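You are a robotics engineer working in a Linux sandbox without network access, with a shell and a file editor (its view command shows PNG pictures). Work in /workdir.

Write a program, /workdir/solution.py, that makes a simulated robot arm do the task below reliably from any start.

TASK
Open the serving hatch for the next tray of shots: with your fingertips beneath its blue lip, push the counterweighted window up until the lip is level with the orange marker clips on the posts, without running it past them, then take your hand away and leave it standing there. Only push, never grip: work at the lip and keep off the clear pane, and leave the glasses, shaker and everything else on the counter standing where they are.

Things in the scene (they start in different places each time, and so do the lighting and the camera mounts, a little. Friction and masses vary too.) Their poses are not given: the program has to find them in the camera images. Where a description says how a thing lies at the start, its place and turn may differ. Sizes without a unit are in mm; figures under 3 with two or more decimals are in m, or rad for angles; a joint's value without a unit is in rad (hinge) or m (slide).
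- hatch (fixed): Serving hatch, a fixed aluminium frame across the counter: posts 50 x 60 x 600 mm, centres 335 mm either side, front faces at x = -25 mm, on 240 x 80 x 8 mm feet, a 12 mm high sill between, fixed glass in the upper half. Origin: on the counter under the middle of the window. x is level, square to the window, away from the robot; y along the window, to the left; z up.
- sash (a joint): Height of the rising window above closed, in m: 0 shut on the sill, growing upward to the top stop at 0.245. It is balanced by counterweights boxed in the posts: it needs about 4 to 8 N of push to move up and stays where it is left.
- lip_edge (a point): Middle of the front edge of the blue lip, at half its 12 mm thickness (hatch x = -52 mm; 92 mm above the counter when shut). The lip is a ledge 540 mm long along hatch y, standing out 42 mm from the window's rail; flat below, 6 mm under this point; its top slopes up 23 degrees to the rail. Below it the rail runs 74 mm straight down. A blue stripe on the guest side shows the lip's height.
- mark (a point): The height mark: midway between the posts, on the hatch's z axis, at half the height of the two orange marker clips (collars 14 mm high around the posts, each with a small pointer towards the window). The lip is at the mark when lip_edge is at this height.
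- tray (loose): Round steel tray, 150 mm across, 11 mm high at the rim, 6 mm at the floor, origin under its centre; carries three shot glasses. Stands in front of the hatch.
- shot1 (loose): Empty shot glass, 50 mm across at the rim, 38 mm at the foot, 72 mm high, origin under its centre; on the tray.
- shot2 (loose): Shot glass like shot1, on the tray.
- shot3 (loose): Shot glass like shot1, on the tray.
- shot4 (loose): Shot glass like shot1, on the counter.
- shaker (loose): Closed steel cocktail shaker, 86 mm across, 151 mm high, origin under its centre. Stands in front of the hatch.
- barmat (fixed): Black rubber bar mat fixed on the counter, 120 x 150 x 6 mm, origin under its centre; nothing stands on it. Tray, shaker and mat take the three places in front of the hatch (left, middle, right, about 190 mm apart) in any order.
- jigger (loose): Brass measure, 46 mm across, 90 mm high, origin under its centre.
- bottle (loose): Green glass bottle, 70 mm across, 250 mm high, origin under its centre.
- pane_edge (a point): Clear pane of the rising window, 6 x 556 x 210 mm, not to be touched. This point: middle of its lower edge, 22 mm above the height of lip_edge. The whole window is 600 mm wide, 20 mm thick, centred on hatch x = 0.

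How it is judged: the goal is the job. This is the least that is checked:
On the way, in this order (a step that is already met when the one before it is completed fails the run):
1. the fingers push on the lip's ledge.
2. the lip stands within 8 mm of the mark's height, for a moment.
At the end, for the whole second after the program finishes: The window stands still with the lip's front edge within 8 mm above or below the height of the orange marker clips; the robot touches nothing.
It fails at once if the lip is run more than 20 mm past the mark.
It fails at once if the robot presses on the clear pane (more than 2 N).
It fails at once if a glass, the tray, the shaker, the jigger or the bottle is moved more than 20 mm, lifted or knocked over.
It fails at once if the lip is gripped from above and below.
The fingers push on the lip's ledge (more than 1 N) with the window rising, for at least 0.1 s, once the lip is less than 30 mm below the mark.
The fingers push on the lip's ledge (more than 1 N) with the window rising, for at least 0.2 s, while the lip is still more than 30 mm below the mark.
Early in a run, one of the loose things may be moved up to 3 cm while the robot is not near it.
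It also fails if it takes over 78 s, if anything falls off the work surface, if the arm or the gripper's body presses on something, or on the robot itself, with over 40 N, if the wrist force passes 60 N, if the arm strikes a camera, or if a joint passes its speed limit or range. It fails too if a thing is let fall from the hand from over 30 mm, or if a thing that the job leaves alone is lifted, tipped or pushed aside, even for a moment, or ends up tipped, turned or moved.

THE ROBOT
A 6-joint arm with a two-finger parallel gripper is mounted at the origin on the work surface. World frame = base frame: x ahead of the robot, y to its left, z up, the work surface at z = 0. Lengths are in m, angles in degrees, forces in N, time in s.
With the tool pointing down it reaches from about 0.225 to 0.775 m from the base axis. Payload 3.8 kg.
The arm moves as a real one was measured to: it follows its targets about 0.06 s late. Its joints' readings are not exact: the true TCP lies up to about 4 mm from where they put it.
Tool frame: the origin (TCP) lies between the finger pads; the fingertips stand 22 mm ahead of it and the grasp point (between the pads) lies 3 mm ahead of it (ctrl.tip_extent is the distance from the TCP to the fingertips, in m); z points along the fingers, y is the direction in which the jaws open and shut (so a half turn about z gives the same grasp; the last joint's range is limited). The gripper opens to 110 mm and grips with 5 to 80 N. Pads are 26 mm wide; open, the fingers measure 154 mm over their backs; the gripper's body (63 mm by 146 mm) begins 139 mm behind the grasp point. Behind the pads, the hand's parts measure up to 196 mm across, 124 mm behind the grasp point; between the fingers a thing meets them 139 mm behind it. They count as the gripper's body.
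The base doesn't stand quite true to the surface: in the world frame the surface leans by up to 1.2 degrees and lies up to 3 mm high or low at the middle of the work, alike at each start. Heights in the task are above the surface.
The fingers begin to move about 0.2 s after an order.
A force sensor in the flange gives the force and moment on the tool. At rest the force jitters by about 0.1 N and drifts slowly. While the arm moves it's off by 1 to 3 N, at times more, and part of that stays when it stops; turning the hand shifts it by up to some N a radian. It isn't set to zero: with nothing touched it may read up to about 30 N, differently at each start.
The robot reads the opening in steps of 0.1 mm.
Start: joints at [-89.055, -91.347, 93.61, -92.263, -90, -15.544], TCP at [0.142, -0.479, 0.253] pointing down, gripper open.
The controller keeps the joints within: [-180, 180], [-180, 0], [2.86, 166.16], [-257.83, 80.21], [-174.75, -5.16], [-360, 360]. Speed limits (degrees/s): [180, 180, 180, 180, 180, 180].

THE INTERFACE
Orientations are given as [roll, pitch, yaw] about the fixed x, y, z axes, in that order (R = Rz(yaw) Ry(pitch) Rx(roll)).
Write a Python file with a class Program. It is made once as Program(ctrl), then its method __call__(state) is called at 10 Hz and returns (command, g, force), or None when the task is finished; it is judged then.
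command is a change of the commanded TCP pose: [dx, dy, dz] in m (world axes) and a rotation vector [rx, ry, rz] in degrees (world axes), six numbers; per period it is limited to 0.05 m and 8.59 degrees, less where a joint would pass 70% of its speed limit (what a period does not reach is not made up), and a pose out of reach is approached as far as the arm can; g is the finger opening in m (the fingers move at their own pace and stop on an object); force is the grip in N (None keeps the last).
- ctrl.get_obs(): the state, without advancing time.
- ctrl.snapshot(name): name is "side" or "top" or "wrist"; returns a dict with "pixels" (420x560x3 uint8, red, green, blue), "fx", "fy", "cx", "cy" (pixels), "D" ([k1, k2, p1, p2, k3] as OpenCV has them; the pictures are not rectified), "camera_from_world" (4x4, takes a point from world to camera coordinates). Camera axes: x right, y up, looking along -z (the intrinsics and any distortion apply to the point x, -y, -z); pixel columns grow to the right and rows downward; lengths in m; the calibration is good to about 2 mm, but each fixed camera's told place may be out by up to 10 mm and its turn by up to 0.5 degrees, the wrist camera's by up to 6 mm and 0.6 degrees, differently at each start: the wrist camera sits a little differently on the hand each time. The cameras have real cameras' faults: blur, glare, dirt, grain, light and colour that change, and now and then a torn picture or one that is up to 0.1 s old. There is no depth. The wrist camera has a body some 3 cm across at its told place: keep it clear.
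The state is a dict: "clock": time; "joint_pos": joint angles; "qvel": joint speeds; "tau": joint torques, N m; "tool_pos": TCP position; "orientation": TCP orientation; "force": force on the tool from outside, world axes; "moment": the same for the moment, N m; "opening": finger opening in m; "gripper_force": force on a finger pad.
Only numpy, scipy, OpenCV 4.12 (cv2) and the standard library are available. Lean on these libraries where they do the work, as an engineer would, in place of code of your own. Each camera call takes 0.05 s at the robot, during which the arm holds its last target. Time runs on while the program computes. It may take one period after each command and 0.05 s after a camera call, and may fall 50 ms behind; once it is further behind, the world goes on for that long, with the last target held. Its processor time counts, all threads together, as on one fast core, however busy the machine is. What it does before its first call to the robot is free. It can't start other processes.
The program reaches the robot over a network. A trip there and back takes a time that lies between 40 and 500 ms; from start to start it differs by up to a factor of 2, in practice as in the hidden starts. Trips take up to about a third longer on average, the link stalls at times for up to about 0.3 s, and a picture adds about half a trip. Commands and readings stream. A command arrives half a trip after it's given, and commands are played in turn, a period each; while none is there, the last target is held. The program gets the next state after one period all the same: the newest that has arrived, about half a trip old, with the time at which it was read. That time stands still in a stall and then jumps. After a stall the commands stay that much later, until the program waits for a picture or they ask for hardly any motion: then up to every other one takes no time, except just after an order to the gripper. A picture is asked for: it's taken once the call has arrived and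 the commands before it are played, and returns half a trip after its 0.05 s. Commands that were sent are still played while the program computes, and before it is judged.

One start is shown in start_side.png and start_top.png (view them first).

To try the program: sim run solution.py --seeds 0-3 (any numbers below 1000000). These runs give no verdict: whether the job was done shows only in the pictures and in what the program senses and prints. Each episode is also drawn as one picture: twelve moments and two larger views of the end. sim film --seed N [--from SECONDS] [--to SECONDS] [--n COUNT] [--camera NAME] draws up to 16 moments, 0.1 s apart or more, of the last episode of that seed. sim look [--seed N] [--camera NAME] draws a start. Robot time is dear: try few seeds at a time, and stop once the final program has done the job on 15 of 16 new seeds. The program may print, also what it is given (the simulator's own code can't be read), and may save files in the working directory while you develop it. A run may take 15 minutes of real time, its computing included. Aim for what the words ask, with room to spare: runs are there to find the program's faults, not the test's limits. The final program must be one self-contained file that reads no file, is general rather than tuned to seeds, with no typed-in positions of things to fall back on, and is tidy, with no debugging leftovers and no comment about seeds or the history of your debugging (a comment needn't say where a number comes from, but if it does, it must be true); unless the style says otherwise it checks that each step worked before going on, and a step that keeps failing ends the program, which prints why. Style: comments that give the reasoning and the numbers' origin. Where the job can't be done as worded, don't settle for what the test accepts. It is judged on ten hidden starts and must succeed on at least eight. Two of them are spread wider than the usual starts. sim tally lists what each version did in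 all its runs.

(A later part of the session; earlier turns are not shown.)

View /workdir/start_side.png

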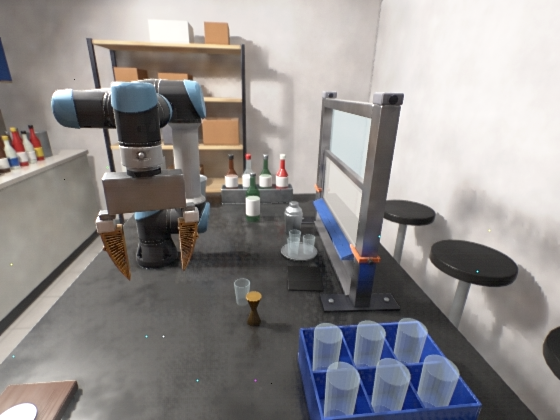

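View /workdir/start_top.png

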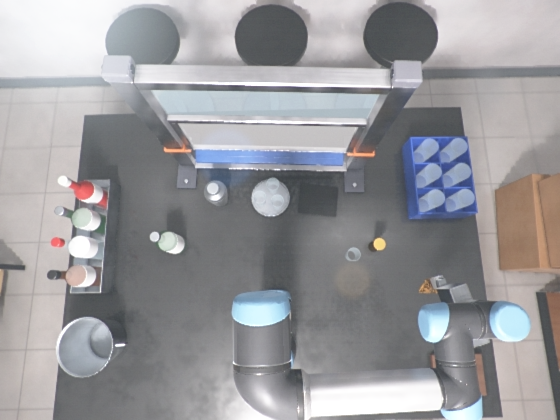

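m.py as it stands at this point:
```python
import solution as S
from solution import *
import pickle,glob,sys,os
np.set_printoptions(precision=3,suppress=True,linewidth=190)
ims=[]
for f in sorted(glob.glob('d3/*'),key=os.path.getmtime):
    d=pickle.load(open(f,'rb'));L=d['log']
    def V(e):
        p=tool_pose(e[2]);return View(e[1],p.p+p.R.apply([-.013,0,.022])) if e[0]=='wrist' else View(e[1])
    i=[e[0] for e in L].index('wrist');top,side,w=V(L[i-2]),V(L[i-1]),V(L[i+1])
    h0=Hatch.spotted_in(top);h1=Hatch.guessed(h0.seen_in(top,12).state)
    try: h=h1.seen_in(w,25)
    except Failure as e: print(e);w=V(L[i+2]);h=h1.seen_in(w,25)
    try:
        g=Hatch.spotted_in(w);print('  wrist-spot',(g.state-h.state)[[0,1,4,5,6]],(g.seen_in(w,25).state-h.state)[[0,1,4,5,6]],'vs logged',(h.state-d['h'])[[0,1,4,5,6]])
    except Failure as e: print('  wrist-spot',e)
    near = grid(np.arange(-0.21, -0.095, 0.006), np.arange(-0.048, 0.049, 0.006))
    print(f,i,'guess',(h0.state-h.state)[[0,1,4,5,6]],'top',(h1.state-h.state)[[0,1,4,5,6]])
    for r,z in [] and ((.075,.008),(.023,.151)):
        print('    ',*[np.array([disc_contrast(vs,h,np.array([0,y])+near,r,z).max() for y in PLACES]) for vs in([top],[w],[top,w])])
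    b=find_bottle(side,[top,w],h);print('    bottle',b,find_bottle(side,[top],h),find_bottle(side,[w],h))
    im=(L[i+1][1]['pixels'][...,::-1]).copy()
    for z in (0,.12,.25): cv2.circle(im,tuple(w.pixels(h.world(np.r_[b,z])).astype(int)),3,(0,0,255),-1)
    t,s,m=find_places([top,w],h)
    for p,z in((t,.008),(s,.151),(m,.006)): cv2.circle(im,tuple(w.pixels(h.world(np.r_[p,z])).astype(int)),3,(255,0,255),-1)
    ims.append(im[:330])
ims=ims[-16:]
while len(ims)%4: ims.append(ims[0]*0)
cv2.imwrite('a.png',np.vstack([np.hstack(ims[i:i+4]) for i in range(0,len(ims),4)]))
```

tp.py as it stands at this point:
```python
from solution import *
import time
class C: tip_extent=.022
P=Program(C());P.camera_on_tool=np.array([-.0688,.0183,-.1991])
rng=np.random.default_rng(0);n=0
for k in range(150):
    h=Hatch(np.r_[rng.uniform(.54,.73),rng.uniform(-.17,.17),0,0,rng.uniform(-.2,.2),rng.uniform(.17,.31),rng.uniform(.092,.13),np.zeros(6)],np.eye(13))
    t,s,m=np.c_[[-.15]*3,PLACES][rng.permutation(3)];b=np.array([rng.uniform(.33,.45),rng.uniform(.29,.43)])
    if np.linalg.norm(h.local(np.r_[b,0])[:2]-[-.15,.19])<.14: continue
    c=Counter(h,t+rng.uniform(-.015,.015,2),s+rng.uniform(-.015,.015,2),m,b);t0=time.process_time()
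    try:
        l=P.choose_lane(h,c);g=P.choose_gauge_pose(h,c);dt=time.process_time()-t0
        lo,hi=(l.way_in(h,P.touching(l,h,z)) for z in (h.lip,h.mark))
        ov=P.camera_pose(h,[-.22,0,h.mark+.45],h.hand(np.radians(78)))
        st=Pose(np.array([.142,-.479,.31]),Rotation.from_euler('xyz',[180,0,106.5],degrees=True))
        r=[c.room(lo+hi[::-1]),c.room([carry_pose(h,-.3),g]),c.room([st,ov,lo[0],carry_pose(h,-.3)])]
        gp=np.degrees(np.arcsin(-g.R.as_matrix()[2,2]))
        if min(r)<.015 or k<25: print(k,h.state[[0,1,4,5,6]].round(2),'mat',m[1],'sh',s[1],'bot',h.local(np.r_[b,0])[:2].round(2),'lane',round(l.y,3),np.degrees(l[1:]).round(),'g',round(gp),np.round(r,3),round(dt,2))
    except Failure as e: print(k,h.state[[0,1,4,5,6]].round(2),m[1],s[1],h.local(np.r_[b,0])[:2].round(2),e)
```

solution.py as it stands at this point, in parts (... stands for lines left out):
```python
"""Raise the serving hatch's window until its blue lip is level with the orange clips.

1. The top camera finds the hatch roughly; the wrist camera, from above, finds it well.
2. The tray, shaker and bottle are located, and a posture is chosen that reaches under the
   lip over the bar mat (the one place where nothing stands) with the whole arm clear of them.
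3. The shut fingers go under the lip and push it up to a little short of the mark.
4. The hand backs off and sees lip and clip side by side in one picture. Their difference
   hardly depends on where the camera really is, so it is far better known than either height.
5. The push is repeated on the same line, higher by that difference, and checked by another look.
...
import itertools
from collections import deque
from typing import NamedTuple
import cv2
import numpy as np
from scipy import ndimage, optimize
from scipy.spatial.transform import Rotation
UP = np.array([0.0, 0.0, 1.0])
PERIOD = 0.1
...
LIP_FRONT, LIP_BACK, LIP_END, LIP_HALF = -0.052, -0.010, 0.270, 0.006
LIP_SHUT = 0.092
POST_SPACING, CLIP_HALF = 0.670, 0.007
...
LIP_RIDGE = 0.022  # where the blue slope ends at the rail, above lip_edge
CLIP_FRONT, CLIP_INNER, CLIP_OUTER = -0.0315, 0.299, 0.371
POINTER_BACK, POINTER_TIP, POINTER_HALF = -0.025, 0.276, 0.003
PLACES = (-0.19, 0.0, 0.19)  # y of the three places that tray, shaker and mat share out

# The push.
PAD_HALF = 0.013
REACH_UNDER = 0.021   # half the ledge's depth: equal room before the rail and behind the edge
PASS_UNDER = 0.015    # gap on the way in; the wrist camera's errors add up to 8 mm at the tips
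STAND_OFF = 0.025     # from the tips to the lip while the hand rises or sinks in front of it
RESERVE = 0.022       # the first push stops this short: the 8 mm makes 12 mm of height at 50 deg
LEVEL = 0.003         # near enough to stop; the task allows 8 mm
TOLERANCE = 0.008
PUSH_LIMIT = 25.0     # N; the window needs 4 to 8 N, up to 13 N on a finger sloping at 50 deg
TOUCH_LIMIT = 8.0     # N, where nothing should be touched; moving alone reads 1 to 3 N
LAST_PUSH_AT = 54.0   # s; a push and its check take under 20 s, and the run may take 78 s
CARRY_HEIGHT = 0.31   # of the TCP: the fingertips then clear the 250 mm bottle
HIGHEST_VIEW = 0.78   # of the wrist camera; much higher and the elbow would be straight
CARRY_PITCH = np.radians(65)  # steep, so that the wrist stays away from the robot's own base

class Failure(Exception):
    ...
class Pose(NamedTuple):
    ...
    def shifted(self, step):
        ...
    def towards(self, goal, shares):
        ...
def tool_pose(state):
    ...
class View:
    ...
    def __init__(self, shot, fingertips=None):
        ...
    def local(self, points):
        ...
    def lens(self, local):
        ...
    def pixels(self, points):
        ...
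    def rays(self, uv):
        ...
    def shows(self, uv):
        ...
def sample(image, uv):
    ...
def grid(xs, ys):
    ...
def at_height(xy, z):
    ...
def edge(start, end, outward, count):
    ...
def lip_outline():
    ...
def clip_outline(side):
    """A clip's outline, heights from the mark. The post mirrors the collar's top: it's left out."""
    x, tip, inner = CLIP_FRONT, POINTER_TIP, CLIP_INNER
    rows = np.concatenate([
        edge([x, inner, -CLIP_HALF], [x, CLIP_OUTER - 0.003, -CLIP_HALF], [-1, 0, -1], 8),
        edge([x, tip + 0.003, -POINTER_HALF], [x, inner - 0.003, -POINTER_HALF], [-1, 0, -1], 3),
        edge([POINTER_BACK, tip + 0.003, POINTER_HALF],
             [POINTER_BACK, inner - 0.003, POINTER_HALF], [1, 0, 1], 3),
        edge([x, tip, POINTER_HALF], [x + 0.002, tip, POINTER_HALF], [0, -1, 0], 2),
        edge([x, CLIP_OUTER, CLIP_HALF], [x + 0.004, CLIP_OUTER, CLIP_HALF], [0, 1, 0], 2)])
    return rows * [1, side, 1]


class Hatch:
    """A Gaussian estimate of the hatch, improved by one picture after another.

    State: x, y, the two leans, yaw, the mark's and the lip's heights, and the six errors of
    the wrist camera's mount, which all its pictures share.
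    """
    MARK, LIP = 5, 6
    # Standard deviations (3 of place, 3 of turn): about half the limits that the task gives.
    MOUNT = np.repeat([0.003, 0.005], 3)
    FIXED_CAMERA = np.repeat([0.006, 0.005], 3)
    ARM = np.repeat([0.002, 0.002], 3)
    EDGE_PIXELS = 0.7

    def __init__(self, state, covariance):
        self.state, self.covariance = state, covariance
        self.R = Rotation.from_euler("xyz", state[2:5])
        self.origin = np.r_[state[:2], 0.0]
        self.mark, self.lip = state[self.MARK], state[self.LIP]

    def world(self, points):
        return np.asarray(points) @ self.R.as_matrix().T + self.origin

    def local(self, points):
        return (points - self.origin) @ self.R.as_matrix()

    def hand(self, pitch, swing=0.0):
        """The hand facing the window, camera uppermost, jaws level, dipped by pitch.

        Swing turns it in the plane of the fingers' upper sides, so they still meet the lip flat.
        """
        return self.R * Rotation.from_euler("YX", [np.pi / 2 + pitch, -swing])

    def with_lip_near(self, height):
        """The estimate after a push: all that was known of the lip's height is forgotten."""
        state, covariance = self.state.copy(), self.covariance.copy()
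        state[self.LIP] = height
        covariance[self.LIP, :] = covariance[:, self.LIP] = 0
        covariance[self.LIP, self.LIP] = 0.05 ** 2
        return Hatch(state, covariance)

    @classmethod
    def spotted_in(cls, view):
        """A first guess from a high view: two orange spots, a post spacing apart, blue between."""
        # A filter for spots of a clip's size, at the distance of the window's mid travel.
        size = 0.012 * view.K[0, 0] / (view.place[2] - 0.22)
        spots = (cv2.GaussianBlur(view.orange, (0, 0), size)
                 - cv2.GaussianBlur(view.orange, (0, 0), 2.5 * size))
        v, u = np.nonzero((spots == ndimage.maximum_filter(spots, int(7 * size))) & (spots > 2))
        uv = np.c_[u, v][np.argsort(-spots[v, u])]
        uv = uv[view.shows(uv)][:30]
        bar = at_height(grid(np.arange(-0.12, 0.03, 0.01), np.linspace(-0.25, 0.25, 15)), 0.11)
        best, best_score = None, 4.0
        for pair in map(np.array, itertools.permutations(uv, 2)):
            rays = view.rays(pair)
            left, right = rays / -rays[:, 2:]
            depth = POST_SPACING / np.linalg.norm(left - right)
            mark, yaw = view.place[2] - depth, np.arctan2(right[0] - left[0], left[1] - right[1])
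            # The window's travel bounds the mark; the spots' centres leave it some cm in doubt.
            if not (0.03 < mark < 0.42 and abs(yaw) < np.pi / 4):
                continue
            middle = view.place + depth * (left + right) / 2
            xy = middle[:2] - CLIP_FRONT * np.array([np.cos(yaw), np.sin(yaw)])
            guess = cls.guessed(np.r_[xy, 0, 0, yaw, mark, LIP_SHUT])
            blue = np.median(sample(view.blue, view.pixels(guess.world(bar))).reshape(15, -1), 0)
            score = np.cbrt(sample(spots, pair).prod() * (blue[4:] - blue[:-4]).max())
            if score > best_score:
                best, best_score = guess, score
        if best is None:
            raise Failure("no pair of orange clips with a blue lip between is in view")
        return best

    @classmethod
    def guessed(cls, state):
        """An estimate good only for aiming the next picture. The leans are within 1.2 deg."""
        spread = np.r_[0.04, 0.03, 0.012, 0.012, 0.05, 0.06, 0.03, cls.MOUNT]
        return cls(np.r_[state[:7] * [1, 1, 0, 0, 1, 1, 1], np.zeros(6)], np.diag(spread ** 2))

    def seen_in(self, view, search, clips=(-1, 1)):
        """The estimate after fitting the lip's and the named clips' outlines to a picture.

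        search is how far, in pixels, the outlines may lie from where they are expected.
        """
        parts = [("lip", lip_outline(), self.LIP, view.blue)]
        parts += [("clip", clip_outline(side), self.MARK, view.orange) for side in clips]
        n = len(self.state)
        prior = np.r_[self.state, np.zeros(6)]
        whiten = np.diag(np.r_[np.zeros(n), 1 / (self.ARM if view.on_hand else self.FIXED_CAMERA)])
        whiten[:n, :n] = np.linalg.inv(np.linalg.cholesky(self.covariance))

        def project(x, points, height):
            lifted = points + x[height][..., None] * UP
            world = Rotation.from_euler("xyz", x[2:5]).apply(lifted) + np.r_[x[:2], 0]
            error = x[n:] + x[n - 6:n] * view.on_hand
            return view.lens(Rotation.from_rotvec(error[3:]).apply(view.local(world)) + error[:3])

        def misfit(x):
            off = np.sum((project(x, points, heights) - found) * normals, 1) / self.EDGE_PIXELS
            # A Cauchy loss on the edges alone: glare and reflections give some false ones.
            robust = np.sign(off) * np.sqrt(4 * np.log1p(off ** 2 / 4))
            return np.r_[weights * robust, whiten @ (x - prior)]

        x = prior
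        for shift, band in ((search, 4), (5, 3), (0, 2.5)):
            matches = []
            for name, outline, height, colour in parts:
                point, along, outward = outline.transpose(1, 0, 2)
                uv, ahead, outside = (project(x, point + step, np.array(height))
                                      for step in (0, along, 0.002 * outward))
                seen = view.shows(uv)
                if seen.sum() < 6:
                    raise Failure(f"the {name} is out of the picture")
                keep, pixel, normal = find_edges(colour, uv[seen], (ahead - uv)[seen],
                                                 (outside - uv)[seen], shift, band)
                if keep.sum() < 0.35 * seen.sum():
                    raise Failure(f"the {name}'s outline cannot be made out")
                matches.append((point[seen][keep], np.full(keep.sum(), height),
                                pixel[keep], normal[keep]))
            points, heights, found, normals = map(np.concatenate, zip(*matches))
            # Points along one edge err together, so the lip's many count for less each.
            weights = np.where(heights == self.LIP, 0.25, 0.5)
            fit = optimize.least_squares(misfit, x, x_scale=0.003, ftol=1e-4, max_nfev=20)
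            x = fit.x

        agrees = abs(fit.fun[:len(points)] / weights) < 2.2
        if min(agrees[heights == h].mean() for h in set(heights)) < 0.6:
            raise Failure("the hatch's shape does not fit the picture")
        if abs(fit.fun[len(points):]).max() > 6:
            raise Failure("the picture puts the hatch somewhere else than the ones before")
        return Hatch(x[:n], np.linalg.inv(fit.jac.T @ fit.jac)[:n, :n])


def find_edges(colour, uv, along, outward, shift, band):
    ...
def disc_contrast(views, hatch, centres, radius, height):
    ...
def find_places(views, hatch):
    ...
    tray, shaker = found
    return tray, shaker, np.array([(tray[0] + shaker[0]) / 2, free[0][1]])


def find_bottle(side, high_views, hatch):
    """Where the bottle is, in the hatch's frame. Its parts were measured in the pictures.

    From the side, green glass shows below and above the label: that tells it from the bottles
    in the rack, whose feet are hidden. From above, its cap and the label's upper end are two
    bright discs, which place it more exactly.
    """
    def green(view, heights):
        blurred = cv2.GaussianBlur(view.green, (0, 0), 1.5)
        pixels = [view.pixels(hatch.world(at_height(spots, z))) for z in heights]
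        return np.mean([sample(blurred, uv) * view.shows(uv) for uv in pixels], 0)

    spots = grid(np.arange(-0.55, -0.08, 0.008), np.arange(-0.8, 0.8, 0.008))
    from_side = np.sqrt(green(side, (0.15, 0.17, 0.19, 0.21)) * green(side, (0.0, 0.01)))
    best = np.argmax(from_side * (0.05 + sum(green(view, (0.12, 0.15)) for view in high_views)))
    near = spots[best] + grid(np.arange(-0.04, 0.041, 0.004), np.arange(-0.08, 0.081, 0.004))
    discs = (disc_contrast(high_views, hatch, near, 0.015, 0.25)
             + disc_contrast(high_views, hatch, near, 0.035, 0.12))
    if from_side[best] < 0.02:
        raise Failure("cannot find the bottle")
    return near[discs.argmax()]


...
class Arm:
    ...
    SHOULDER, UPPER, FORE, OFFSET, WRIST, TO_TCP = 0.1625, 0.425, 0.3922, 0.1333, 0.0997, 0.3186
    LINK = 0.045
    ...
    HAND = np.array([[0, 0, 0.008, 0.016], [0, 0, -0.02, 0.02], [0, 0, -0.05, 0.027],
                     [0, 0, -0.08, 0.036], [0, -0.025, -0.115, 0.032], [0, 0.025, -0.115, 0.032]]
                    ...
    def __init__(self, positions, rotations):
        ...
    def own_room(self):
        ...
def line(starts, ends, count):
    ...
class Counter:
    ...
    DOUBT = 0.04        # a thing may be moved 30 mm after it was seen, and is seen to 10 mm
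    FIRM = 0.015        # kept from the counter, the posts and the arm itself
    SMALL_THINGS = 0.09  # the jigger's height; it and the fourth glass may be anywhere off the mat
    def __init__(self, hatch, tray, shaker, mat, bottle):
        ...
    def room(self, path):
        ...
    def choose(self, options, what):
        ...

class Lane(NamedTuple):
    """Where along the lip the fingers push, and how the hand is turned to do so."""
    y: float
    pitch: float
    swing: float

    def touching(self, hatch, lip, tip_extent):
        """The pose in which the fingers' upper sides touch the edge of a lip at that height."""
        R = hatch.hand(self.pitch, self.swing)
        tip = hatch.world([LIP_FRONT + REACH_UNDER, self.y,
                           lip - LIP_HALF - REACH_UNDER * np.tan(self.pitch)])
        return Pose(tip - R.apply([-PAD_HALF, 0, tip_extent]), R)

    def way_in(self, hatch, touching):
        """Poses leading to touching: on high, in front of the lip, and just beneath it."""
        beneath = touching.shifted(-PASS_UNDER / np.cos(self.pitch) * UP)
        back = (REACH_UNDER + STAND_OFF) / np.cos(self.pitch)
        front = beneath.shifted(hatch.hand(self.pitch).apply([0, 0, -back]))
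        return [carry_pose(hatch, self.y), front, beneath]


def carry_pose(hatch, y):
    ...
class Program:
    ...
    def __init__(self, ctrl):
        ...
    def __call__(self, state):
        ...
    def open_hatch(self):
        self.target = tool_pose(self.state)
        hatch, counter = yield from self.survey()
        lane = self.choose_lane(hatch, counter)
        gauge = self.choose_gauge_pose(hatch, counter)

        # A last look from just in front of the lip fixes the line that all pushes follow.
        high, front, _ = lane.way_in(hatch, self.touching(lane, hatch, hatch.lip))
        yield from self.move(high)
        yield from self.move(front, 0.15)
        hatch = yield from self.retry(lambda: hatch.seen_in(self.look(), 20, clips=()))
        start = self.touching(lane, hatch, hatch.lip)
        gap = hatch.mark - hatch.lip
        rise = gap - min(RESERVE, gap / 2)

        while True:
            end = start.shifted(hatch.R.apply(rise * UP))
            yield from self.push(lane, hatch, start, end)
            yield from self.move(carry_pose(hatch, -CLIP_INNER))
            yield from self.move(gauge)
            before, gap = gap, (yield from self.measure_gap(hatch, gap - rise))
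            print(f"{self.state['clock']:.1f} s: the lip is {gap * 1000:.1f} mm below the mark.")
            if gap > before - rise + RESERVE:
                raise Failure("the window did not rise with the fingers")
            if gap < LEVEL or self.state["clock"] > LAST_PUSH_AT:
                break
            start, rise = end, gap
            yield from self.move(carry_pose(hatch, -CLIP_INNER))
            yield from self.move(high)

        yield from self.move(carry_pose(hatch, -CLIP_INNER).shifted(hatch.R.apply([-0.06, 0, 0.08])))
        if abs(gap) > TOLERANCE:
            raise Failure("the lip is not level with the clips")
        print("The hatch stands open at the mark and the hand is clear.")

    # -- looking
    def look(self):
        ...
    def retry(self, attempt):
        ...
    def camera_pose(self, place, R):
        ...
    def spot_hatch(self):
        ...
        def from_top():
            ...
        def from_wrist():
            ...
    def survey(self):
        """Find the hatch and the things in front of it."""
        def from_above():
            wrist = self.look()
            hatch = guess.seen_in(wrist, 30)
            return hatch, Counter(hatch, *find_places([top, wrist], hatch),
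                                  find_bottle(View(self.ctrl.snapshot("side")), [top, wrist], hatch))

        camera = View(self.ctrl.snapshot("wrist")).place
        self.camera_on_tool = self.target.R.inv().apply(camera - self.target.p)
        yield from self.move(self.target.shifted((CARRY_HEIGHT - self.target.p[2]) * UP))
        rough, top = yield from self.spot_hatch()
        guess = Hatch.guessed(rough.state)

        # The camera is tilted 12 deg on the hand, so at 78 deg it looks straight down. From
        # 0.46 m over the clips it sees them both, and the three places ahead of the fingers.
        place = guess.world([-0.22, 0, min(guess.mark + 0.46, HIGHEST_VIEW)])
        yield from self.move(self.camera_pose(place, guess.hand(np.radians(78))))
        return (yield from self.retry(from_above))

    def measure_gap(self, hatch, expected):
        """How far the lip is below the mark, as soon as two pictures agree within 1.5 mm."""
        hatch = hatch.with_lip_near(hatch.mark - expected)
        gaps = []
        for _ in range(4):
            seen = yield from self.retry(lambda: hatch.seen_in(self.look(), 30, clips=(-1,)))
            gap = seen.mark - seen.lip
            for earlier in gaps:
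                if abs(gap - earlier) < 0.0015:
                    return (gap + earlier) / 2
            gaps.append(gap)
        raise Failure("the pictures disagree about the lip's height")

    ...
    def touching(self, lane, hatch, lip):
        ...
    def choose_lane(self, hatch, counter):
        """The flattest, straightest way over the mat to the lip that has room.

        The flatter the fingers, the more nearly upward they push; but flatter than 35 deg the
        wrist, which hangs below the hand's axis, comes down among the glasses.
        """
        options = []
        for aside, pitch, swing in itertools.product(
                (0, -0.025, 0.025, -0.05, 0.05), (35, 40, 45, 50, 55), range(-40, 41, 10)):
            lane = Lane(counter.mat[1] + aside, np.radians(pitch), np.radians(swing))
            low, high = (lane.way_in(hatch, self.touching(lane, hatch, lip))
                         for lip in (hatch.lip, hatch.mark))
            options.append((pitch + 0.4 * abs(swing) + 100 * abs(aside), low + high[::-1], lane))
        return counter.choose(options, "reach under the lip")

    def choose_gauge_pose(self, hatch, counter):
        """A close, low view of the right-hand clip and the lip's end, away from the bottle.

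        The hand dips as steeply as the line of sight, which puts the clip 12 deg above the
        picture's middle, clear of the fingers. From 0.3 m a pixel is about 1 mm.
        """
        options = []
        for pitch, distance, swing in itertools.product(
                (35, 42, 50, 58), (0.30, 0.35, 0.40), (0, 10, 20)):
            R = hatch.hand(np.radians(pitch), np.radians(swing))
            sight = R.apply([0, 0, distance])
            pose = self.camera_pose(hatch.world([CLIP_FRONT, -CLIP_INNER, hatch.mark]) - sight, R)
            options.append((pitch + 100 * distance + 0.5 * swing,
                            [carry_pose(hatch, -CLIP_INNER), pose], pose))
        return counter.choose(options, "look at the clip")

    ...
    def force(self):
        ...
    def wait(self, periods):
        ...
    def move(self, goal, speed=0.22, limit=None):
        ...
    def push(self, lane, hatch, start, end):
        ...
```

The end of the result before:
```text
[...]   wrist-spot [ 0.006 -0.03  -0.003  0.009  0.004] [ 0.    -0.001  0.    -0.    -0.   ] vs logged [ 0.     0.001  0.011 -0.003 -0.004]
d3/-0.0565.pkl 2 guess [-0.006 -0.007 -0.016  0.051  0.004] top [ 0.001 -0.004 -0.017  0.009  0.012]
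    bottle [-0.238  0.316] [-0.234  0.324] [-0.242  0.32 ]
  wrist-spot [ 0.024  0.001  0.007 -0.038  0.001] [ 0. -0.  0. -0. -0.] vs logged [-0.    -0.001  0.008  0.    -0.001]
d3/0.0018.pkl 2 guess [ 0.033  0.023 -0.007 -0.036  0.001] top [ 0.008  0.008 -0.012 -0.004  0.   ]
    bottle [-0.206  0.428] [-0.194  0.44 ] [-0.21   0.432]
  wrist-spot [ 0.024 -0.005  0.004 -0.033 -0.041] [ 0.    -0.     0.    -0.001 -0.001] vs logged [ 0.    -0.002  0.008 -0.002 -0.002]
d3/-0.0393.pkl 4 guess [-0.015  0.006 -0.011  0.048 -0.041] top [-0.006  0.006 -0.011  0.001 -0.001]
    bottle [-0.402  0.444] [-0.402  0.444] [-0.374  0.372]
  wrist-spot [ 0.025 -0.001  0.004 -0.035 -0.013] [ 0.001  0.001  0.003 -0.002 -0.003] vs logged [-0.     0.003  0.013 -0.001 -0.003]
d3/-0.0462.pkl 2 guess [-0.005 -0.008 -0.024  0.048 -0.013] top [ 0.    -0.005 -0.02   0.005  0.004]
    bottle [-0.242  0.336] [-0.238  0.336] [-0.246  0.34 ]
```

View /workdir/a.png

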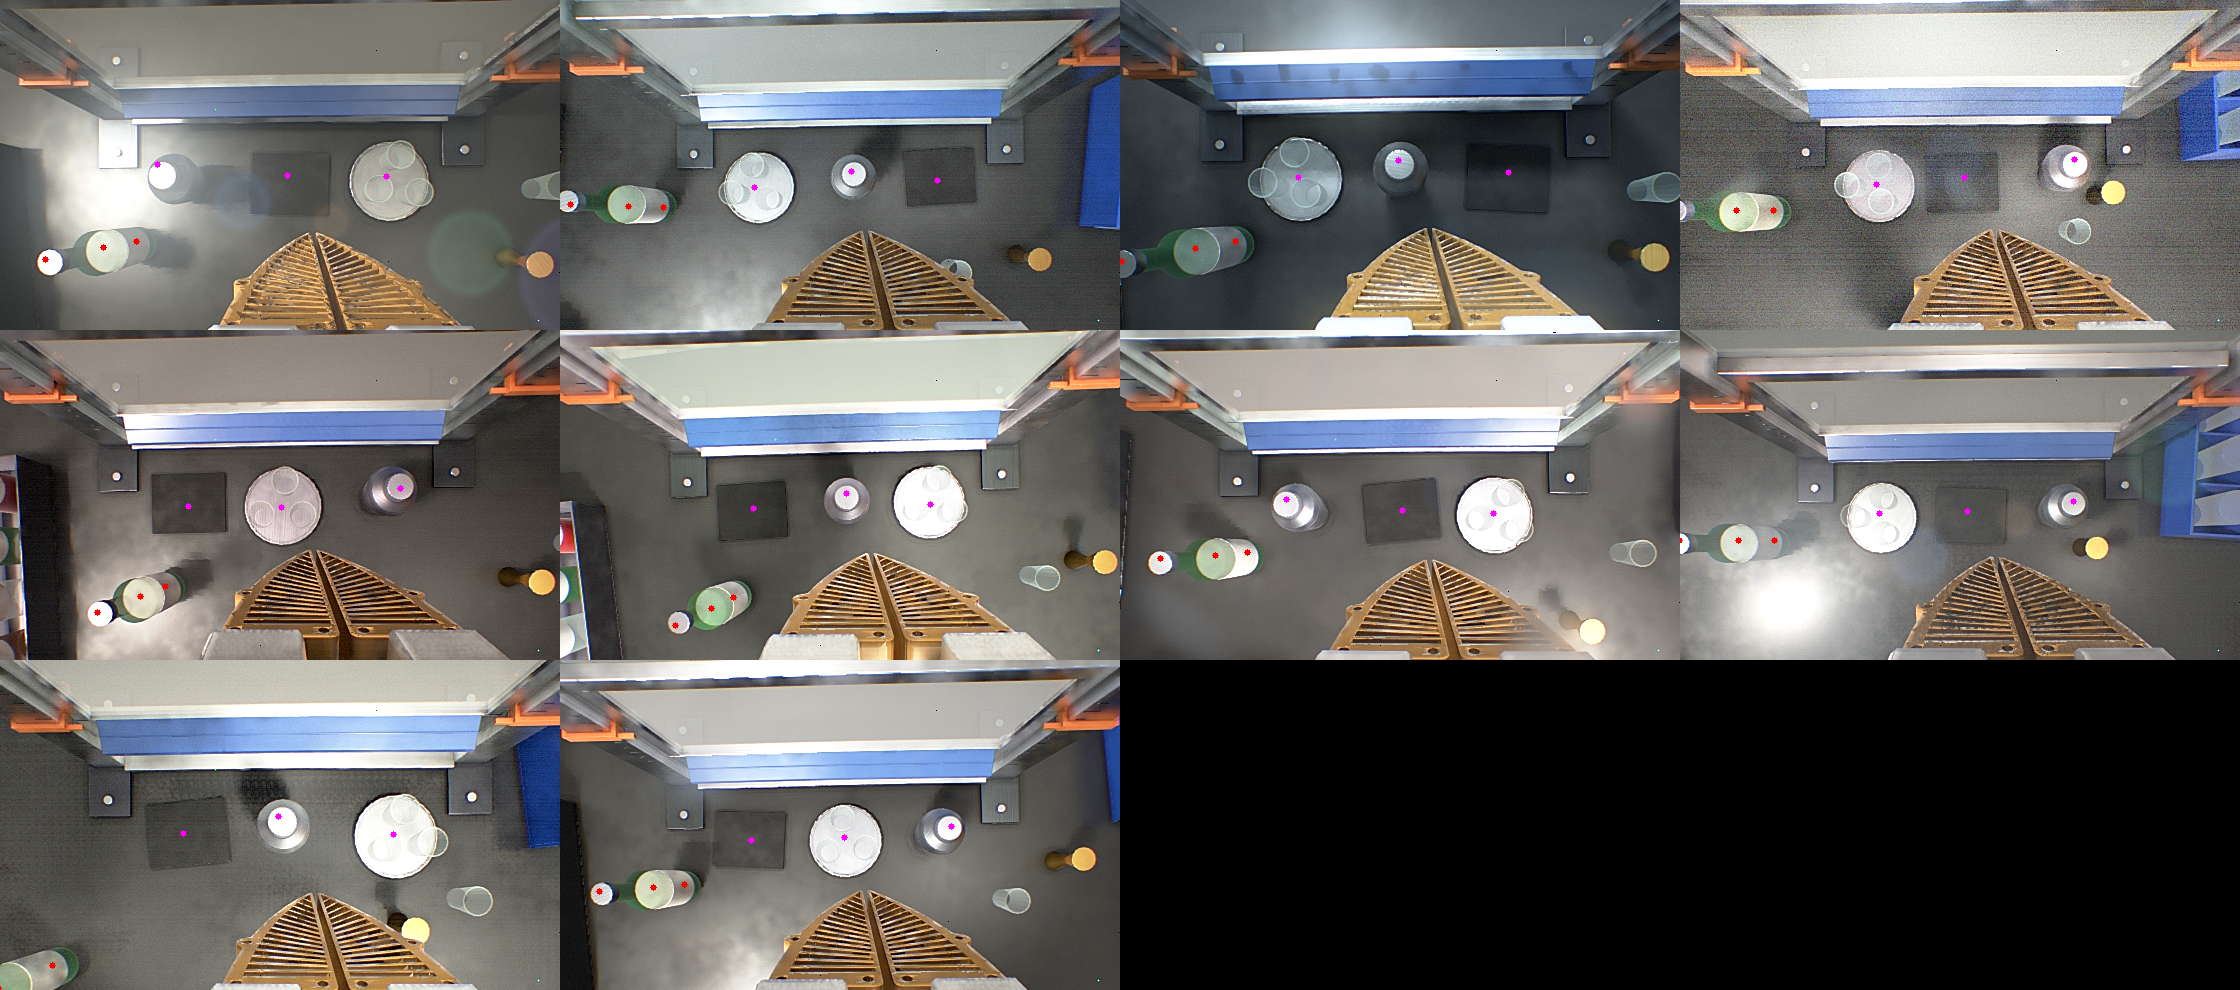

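```bash
cd /workdir; python3 - <<'E'
s=open('solution.py').read()
def rep(a,b):
    global s
    assert s.count(a)==1,a
    s=s.replace(a,b)
def between(a,b,new):
    global s
    i=s.index(a);j=s.index(b,i);s=s[:i]+new+s[j:]
between("    @classmethod\n    def guessed","    def seen_in","")
rep("guess = cls.guessed(np.r_[xy, 0, 0, yaw, mark, LIP_SHUT])","guess = cls(np.r_[xy, 0, 0, yaw, mark, LIP_SHUT, np.zeros(6)], np.diag(spread ** 2))")
rep("""        best, best_score = None, 4.0
""","""        # The spots' centres leave the guess some cm in doubt; the leans are within 1.2 deg.
        spread = np.r_[0.04, 0.03, 0.012, 0.012, 0.05, 0.06, 0.03, cls.MOUNT]
        best, best_score = None, 4.0
""")
rep("# The window's travel bounds the mark; the spots' centres leave it some cm in doubt.","# The mark lies within the window's travel, and the hatch faces the robot.")
rep("""    MOUNT = np.repeat([0.003, 0.005], 3)
""","""    # The wrist camera's roll gets more: it was seen to differ from the top camera's by 1 deg.
    MOUNT = np.array([0.003, 0.003, 0.003, 0.005, 0.005, 0.012])
""")
rep("""        rough, top = yield from self.spot_hatch()
        guess = Hatch.guessed(rough.state)
""","""        guess, top = yield from self.spot_hatch()
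""")
rep("""            return hatch, Counter(hatch, *find_places([top, wrist], hatch),
                                  find_bottle(View(self.ctrl.snapshot("side")), [top, wrist], hatch))
""","""            bottle = find_bottle(View(self.ctrl.snapshot("side")), [top, wrist], hatch)
            return hatch, Counter(hatch, *find_places([top, wrist], hatch), bottle)
""")
rep("""    From the side, green glass shows below and above the label: that tells it from the bottles
    in the rack, whose feet are hidden. From above, its cap and the label's upper end are two
    bright discs, which place it more exactly.""","""    From the side, green glass shows below and above the label. From above, its cap and the
    label's upper end are two bright discs, which place it more exactly. Only the arm's reach
    is searched, which leaves out the like bottle in the rack.""")
rep("""    from_side = np.sqrt""","""    spots = spots[np.linalg.norm(hatch.world(at_height(spots, 0)), axis=1) < 0.75]
    from_side = np.sqrt""")
rep("""    if from_side[best] < 0.02:
        raise Failure("cannot find the bottle")
""","")
rep("""    near = spots[best] +""","""    if from_side[best] < 0.02:
        raise Failure("cannot find the bottle")
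    near = spots[best] +""")
rep("""        gauge = self.choose_gauge_pose(hatch, counter)
""","""        viewpoints = [self.choose_viewpoint(hatch, counter, pitches)
                      for pitches in ((35, 42, 50), (55, 62))]
        by_clip = carry_pose(hatch, -CLIP_INNER)
""")
rep("""            yield from self.move(carry_pose(hatch, -CLIP_INNER))
            yield from self.move(gauge)
            before, gap = gap, (yield from self.measure_gap(hatch, gap - rise))
""","""            yield from self.move(by_clip)
            expected = gap - rise
            gap = yield from self.gauge(hatch.with_lip_near(hatch.mark - expected), viewpoints)
""")
rep("gap > before - rise + RESERVE","gap > expected + RESERVE")
rep("""            yield from self.move(carry_pose(hatch, -CLIP_INNER))
            yield from self.move(high)""","""            yield from self.move(by_clip)
            yield from self.move(high)""")
rep("carry_pose(hatch, -CLIP_INNER).shifted(","by_clip.shifted(")
between("    def measure_gap","        gaps = []\n        for _ in range(4)",'''    def gauge(self, hatch, viewpoints):
        """Measure the gap from the first viewpoint or, as glare stays put, from the second."""
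        yield from self.move(viewpoints[0])
        try:
            return (yield from self.measure_gap(hatch))
        except Failure as reason:
            print(f"No reading ({reason}); looking from higher up.")
        yield from self.move(carry_pose(hatch, -CLIP_INNER))
        yield from self.move(viewpoints[1])
        return (yield from self.measure_gap(hatch))

    def measure_gap(self, hatch):
        """How far the lip is below the mark, as soon as two pictures agree within 1.5 mm."""
''')
rep("def choose_gauge_pose(self, hatch, counter):","def choose_viewpoint(self, hatch, counter, pitches):")
rep("""itertools.product(
                (35, 42, 50, 58), (0.30, 0.35, 0.40), (0, 10, 20)):""","itertools.product(pitches, (0.3, 0.35, 0.4), (0, 10, 20)):")
rep("""1. The top camera finds the hatch roughly; the wrist camera, from above, finds it well.""","""1. The top camera (or, if it is dazzled, the wrist camera) finds the hatch roughly; the wrist
   camera, from above, then finds it well.""")
open('solution.py','w').write(s)
s=open('m.py').read().replace("Hatch.guessed(h0.seen_in(top,12).state)","h0.seen_in(top,12)");open('m.py','w').write(s)
s=open('tp.py').read().replace("P.choose_gauge_pose(h,c)","P.choose_viewpoint(h,c,(35,42,50));P.choose_viewpoint(h,c,(55,62))").replace("P.camera_pose(h,[-.22,0,h.mark+.45]","P.camera_pose(h.world([-.22,0,min(h.mark+.46,.78)])").replace("t+rng.uniform(-.015,.015,2),s+rng.uniform(-.015,.015,2),m,b","t+rng.uniform(-.03,.03,2),s+rng.uniform(-.03,.03,2),m,h.local(np.r_[b,0])[:2]").replace("or k<25","").replace(".17,.31",".15,.33").replace("range(150)","range(300)").replace("rng.uniform(.092,.13)","rng.uniform(.085,.13)").replace("min(r)<.015","min(r)<.0")
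open('tp.py','w').write(s)
E
python3 m.py | grep -E 'bottle|logged' | cut -c1-150; python3 tp.py
(cat solution.py; echo EXTRA=False; cat hook.py; cat <<'E'
_sp=Hatch.spotted_in.__func__
def _bad(cls,v):
    if not v.on_hand: raise Failure('forced')
    return _sp(cls,v)
Hatch.spotted_in=classmethod(_bad)
_mg=Program.measure_gap
def _m(s,h):
    s.n=getattr(s,'n',0)+1
    if s.n==1: raise Failure('forced')
    return (yield from _mg(s,h))
Program.measure_gap=_m
E
) > dev.py; sim run dev.py --seeds 12-13
```

```text
  wrist-spot [ 0.011  0.015  0.016 -0.012 -0.009] [-0.003 -0.     0.008 -0.002 -0.002] vs logged [-0.003  0.001  0.    -0.001  0.001]
    bottle [-0.278  0.292] [-0.238  0.368] [-0.278  0.292]
  wrist-spot [ 0.007  0.022  0.017 -0.005 -0.02 ] [ 0.002 -0.     0.018 -0.    -0.004] vs logged [-0.001  0.002 -0.002 -0.002 -0.001]
    bottle [-0.214  0.4  ] [-0.202  0.42 ] [-0.206  0.4  ]
  wrist-spot [ 0.028  0.001  0.015 -0.035 -0.035] [ 0.     0.002  0.014 -0.001  0.   ] vs logged [-0.001 -0.001 -0.002 -0.    -0.   ]
    bottle [-0.274  0.308] [-0.274  0.312] [-0.282  0.304]
  wrist-spot [ 0.026 -0.002  0.01  -0.038 -0.031] [ 0.     0.001  0.012 -0.002 -0.003] vs logged [ 0.001  0.     0.001 -0.001 -0.002]
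    bottle [-0.218  0.408] [-0.214  0.408] [-0.222  0.352]
  wrist-spot [ 0.026  0.002  0.019 -0.035  0.007] [ 0.002  0.002  0.014 -0.     0.   ] vs logged [ 0.001 -0.003 -0.005 -0.002 -0.004]
    bottle [-0.314  0.24 ] [-0.318  0.24 ] [-0.314  0.24 ]
  wrist-spot [ 0.028 -0.002  0.026 -0.035 -0.03 ] [ 0.003  0.004  0.026 -0.    -0.003] vs logged [-0.002 -0.004 -0.007 -0.003 -0.005]
    bottle [-0.346  0.236] [-0.346  0.236] [-0.334  0.236]
  wrist-spot [ 0.005 -0.028  0.011  0.007  0.001] [-0.001  0.002  0.013 -0.002 -0.002] vs logged [ 0.001 -0.002 -0.003 -0.001 -0.002]
    bottle [-0.246  0.32 ] [-0.238  0.324] [-0.246  0.32 ]
  wrist-spot [ 0.022  0.001  0.018 -0.038  0.001] [-0.002 -0.001  0.011 -0.    -0.001] vs logged [ 0.002 -0.001 -0.002  0.    -0.001]
    bottle [-0.21   0.424] [-0.198  0.436] [-0.214  0.428]
  wrist-spot [ 0.025 -0.005  0.015 -0.033 -0.041] [ 0.002 -0.     0.011 -0.001 -0.001] vs logged [-0.001 -0.002 -0.002 -0.002 -0.003]
    bottle [-0.406  0.44 ] [-0.406  0.44 ] [-0.378  0.368]
  wrist-spot [ 0.025  0.003  0.021 -0.037 -0.014] [ 0.001  0.005  0.021 -0.003 -0.003] vs logged [-0.    -0.001 -0.004 -0.    -0.002]
    bottle [-0.246  0.336] [-0.242  0.336] [-0.254  0.34 ]
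74 [0.62 0.11 0.16 0.19 0.09] mat 0.19 sh 0.0 bot [-0.24  0.3 ] lane 0.165 [45.  0.] g 35 [-0.02   0.098  0.115] 1.42
122 [ 0.67  0.14 -0.1   0.33  0.09] 0.19 -0.19 [-0.3   0.23] the arm has no room to reach under the lip
seed 12: ran (51.21 s, 0.5 s of it while the program computed)
  peaks (forces smoothed over 0.04 s; joint_speed as a share of its limit): {'wrist_N': 6.25, 'joint_speed': 0.4}
  printed:
      fail: forced
      fail: forced
      fail: forced
      fail: forced
    The top camera is of no use (forced); looking with the wrist camera.
    hatch [ 0.5663  0.1403  0.0058 -0.0053 -0.0685  0.2595  0.1297] mat 0.0 sh [-0.144  0.184] bottle [-0.242  0.236] lane 0.0 [35.  0.] room 0.036
    push t=14.6 lip 0.1332 rise 0.1062
      fail: forced
    No reading (forced); looking from higher up.
    30.2 s: the lip is 23.7 mm below the mark.
    push t=32.7 lip 0.1332 rise 0.0237
    48.0 s: the lip is -0.4 mm below the mark.
    The hatch stands open at the mark and the hand is clear.
    log 0.0180
seed 13: ran (52.9 s, 0.38 s of it while the program computed)
  peaks (forces smoothed over 0.04 s; joint_speed as a share of its limit): {'wrist_N': 6.99, 'joint_speed': 0.37}
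  printed:
      fail: forced
      fail: forced
      fail: forced
      fail: forced
    The top camera is of no use (forced); looking with the wrist camera.
    hatch [ 0.6437  0.0357  0.0007 -0.0029 -0.0407  0.2545  0.1349] mat 0.0 sh [-0.156 -0.184] bottle [-0.318  0.316] lane 0.0 [35.  0.] room 0.034
    push t=15.9 lip 0.1345 rise 0.0977
      fail: forced
    No reading (forced); looking from higher up.
    31.2 s: the lip is 24.3 mm below the mark.
    push t=34.0 lip 0.1345 rise 0.0243
    49.0 s: the lip is -0.0 mm below the mark.
    The hatch stands open at the mark and the hand is clear.
    log 0.0180
seed 12 drawn, picture: /workdir/pics/film_23_12.png
seed 13 drawn, picture: /workdir/pics/film_23_13.png
2 run
```

```bash
cd /workdir; cat > tq.py <<'E'
from solution import *
import time
class C: tip_extent=.022
P=Program(C())
for hx,hy,b in [(.57,.14,(-.245,.235)),(.62,.13,(-.26,.2)),(.66,.13,(-.29,.2)),(.58,.08,(-.22,.29)),(.62,.11,(-.24,.3))]:
  for lip in (.088,.125):
    for t,s in ((0,-.19),(-.19,0)):
        h=Hatch(np.r_[hx,hy,0,0,0,.25,lip,np.zeros(6)],np.eye(13))
        c=Counter(h,np.array([-.15,t]),np.array([-.15,s]),np.array([-.15,.19]),np.array(b))
        def best(ys,ps,ss):
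            o=[(c.room(Lane(y,np.radians(p),np.radians(w)).way_in(h,P.touching(Lane(y,np.radians(p),np.radians(w)),h,lip))),y,p,w) for y in ys for p in ps for w in ss]
            return np.round(max(o),3)
        a=best([.14,.165,.19,.215,.24],(35,40,45,50,55),range(-40,41,10))
        e=best([.14,.19,.24],(35,45,55),(-60,-50,50,60))
        c.SMALL_THINGS=.006
        f=best([-.25,-.1,-.08,0,.08,.1,.12],(45,50,55),(-20,0,20))
        print(hx,b,lip,'tray',t,a,e,f)
E
python3 tq.py
```

```text
0.57 (-0.245, 0.235) 0.088 tray 0 [-0.072  0.24  45.    20.   ] [ -inf  0.24 55.   60.  ] [-2.3e-02  1.0e-01  4.5e+01  0.0e+00]
0.57 (-0.245, 0.235) 0.088 tray -0.19 [-0.072  0.24  45.    20.   ] [ -inf  0.24 55.   60.  ] [-2.7e-02 -8.0e-02  4.5e+01  2.0e+01]
0.57 (-0.245, 0.235) 0.125 tray 0 [8.0e-03 1.9e-01 5.5e+01 3.0e+01] [ -inf  0.24 55.   60.  ] [6.0e-03 1.2e-01 4.5e+01 2.0e+01]
0.57 (-0.245, 0.235) 0.125 tray -0.19 [-3.0e-03  1.4e-01  5.5e+01  1.0e+01] [ -inf  0.24 55.   60.  ] [ 1.0e-03 -8.0e-02  4.5e+01  2.0e+01]
0.62 (-0.26, 0.2) 0.088 tray 0 [ -0.066   0.14   45.    -20.   ] [ -inf  0.24 55.   60.  ] [-2.7e-02  1.2e-01  4.5e+01  2.0e+01]
0.62 (-0.26, 0.2) 0.088 tray -0.19 [ -0.066   0.14   45.    -20.   ] [ -inf  0.24 55.   60.  ] [-2.7e-02 -8.0e-02  4.5e+01  2.0e+01]
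0.62 (-0.26, 0.2) 0.125 tray 0 [-7.0e-03  1.9e-01  5.5e+01  3.0e+01] [ -inf  0.24 55.   60.  ] [5.0e-03 1.2e-01 5.0e+01 2.0e+01]
0.62 (-0.26, 0.2) 0.125 tray -0.19 [-1.3e-02  1.4e-01  5.5e+01  1.0e+01] [ -inf  0.24 55.   60.  ] [ 1.0e-03 -8.0e-02  4.5e+01  2.0e+01]
0.66 (-0.29, 0.2) 0.088 tray 0 [-0.046  0.14  45.     0.   ] [ -inf  0.24 55.   60.  ] [-2.7e-02  1.2e-01  4.5e+01  2.0e+01]
0.66 (-0.29, 0.2) 0.088 tray -0.19 [-0.046  0.14  45.     0.   ] [ -inf  0.24 55.   60.  ] [-2.7e-02 -8.0e-02  4.5e+01  2.0e+01]
0.66 (-0.29, 0.2) 0.125 tray 0 [1.6e-02 1.9e-01 5.5e+01 3.0e+01] [ -inf  0.24 55.   60.  ] [6.0e-03 1.2e-01 4.5e+01 2.0e+01]
0.66 (-0.29, 0.2) 0.125 tray -0.19 [2.00e-03 2.15e-01 5.50e+01 2.00e+01] [ -inf  0.24 55.   60.  ] [4.0e-03 1.2e-01 5.5e+01 0.0e+00]
0.58 (-0.22, 0.29) 0.088 tray 0 [-1.4e-02  1.4e-01  4.5e+01  0.0e+00] [ -inf  0.24 55.   60.  ] [-9.0e-03  1.2e-01  4.5e+01  0.0e+00]
0.58 (-0.22, 0.29) 0.088 tray -0.19 [-1.8e-02  1.4e-01  4.0e+01  0.0e+00] [ -inf  0.24 55.   60.  ] [-2.3e-02  8.0e-02  4.5e+01 -2.0e+01]
0.58 (-0.22, 0.29) 0.125 tray 0 [2.60e-02 1.65e-01 5.00e+01 2.00e+01] [ -inf  0.24 55.   60.  ] [1.5e-02 1.2e-01 4.5e+01 0.0e+00]
0.58 (-0.22, 0.29) 0.125 tray -0.19 [6.0e-03 1.4e-01 5.5e+01 0.0e+00] [ -inf  0.24 55.   60.  ] [4.0e-03 1.2e-01 5.5e+01 0.0e+00]
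0.62 (-0.24, 0.3) 0.088 tray 0 [-2.10e-02  1.65e-01  4.50e+01  0.00e+00] [ -inf  0.24 55.   60.  ] [-9.0e-03  1.2e-01  4.5e+01  0.0e+00]
0.62 (-0.24, 0.3) 0.088 tray -0.19 [-2.10e-02  1.65e-01  4.50e+01  0.00e+00] [ -inf  0.24 55.   60.  ] [-1.4e-02  8.0e-02  4.5e+01 -2.0e+01]
0.62 (-0.24, 0.3) 0.125 tray 0 [3.50e-02 2.15e-01 5.50e+01 3.00e+01] [ -inf  0.24 55.   60.  ] [1.5e-02 1.2e-01 4.5e+01 0.0e+00]
0.62 (-0.24, 0.3) 0.125 tray -0.19 [1.1e-02 1.4e-01 5.5e+01 0.0e+00] [ -inf  0.24 55.   60.  ] [4.0e-03 1.2e-01 5.5e+01 0.0e+00]
```

```bash
cd /workdir; python3 - <<'E'
s=open('solution.py').read()
def rep(a,b):
    global s
    assert s.count(a)==1,a
    s=s.replace(a,b)
def between(a,b,new):
    global s
    i=s.index(a);j=s.index(b,i);s=s[:i]+new+s[j:]
between("PASS_UNDER =","STAND_OFF =","""DEEPEST_TIP = 0.025   # below the lip; steep fingers reach in less far, to stay off the sill
PASS_UNDER = 0.018    # height spared on the way in; the wrist camera may misplace the lip by 8 mm
""")
rep("RESERVE = 0.022       # the first push stops this short: the 8 mm makes 12 mm of height at 50 deg","RESERVE = 0.022       # the first push stops this short: on a 60 deg slope, 8 mm is 16 mm of height")
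rep("up to 13 N on a finger sloping at 50 deg","up to 16 N on a finger sloping at 60 deg")
rep("""    def touching(self, hatch, lip, tip_extent):""","""    @property
    def reach(self):
        return min(REACH_UNDER, DEEPEST_TIP / np.tan(self.pitch))

    def touching(self, hatch, lip, tip_extent):""")
rep("LIP_FRONT + REACH_UNDER, self.y","LIP_FRONT + self.reach, self.y")
rep("lip - LIP_HALF - REACH_UNDER *","lip - LIP_HALF - self.reach *")
rep("-PASS_UNDER / np.cos(self.pitch) * UP","-PASS_UNDER * UP")
rep("(REACH_UNDER + STAND_OFF)","(self.reach + STAND_OFF)")
rep("""(35, 40, 45, 50, 55), range(-40, 41, 10))""","range(35, 61, 5), range(-30, 31, 10))")
rep("""        wrist, which hangs below the hand's axis, comes down among the glasses.
""","""        wrist, which hangs below the hand's axis, comes down among the glasses. Steep ways lift
        it over the bottle. More than 30 deg of swing would bring the hand's corner to the lip.
""")
open('solution.py','w').write(s)
s=open('tq.py').read().replace("(35,40,45,50,55),range(-40,41,10)","range(35,61,5),range(-30,31,10)").replace("e=best(","e=0 and best(").replace("f=best(","f=0 and best(").replace("(.088,.125)","(.085,.125)")
open('tq.py','w').write(s)
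E
python3 tq.py; python3 tp.py
(cat solution.py; echo EXTRA=False; cat hook.py; cat <<'E'
def _cl(s,h,c):
    l=Lane(c.mat[1],np.radians(60),np.radians(30 if c.mat[1]>0.1 else 10))
    lo,hi=(l.way_in(h,s.touching(l,h,z)) for z in (h.lip,h.mark)); print('forced room',c.room(lo+hi[::-1]),h.lip,np.degrees(l[1:])); s.info.update(h=h.state,cov=h.covariance); return l
Program.choose_lane=_cl
E
) > dev.py; sim run dev.py --seeds 5,9
```

```text
0.57 (-0.245, 0.235) 0.085 tray 0 [ 0.    0.14 60.   10.  ] 0 0
0.57 (-0.245, 0.235) 0.085 tray -0.19 [-1.70e-02  1.65e-01  6.00e+01  1.00e+01] 0 0
0.57 (-0.245, 0.235) 0.125 tray 0 [2.80e-02 1.65e-01 6.00e+01 3.00e+01] 0 0
0.57 (-0.245, 0.235) 0.125 tray -0.19 [1.2e-02 1.4e-01 6.0e+01 1.0e+01] 0 0
0.62 (-0.26, 0.2) 0.085 tray 0 [-1.0e-02  1.4e-01  6.0e+01  1.0e+01] 0 0
0.62 (-0.26, 0.2) 0.085 tray -0.19 [-1.7e-02  2.4e-01  6.0e+01 -1.0e+01] 0 0
0.62 (-0.26, 0.2) 0.125 tray 0 [2.60e-02 1.65e-01 6.00e+01 3.00e+01] 0 0
0.62 (-0.26, 0.2) 0.125 tray -0.19 [ 1.50e-02  2.15e-01  6.00e+01 -3.00e+01] 0 0
0.66 (-0.29, 0.2) 0.085 tray 0 [1.1e-02 1.9e-01 6.0e+01 2.0e+01] 0 0
0.66 (-0.29, 0.2) 0.085 tray -0.19 [ 0.     0.215 60.    20.   ] 0 0
0.66 (-0.29, 0.2) 0.125 tray 0 [3.7e-02 1.9e-01 6.0e+01 3.0e+01] 0 0
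0.66 (-0.29, 0.2) 0.125 tray -0.19 [ 3.00e-02  2.15e-01  6.00e+01 -3.00e+01] 0 0
0.58 (-0.22, 0.29) 0.085 tray 0 [2.0e-02 1.9e-01 6.0e+01 2.0e+01] 0 0
0.58 (-0.22, 0.29) 0.085 tray -0.19 [-3.00e-03  2.15e-01  6.00e+01  2.00e+01] 0 0
0.58 (-0.22, 0.29) 0.125 tray 0 [4.1e-02 1.9e-01 6.0e+01 3.0e+01] 0 0
0.58 (-0.22, 0.29) 0.125 tray -0.19 [2.20e-02 1.65e-01 6.00e+01 1.00e+01] 0 0
0.62 (-0.24, 0.3) 0.085 tray 0 [2.4e-02 1.9e-01 6.0e+01 2.0e+01] 0 0
0.62 (-0.24, 0.3) 0.085 tray -0.19 [6.0e-03 1.9e-01 6.0e+01 1.0e+01] 0 0
0.62 (-0.24, 0.3) 0.125 tray 0 [5.20e-02 2.15e-01 6.00e+01 3.00e+01] 0 0
0.62 (-0.24, 0.3) 0.125 tray -0.19 [3.2e-02 1.4e-01 6.0e+01 0.0e+00] 0 0
seed 5: ran (50.16 s, 0.45 s of it while the program computed)
  peaks (forces smoothed over 0.04 s; joint_speed as a share of its limit): {'wrist_N': 7.43, 'joint_speed': 0.35}
  printed:
    forced room -inf 0.0865096402546594 [60. 30.]
    push t=10.7 lip 0.0875 rise 0.1113
    25.9 s: the lip is 20.5 mm below the mark.
    push t=30.3 lip 0.0875 rise 0.0205
    45.8 s: the lip is -0.6 mm below the mark.
    The hatch stands open at the mark and the hand is clear.
    log 0.0180
seed 9: ran (43.21 s, 0.37 s of it while the program computed)
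  peaks (forces smoothed over 0.04 s; joint_speed as a share of its limit): {'wrist_N': 6.21, 'joint_speed': 0.33}
  printed:
    forced room 0.004687182265358886 0.09259892969173021 [60. 10.]
    push t=8.9 lip 0.0908 rise 0.1775
    23.6 s: the lip is 21.4 mm below the mark.
    push t=26.6 lip 0.0908 rise 0.0214
    40.0 s: the lip is 0.2 mm below the mark.
    The hatch stands open at the mark and the hand is clear.
    log 0.0180
seed 5 drawn, picture: /workdir/pics/film_25_5.png
seed 9 drawn, picture: /workdir/pics/film_25_9.png
2 run
```

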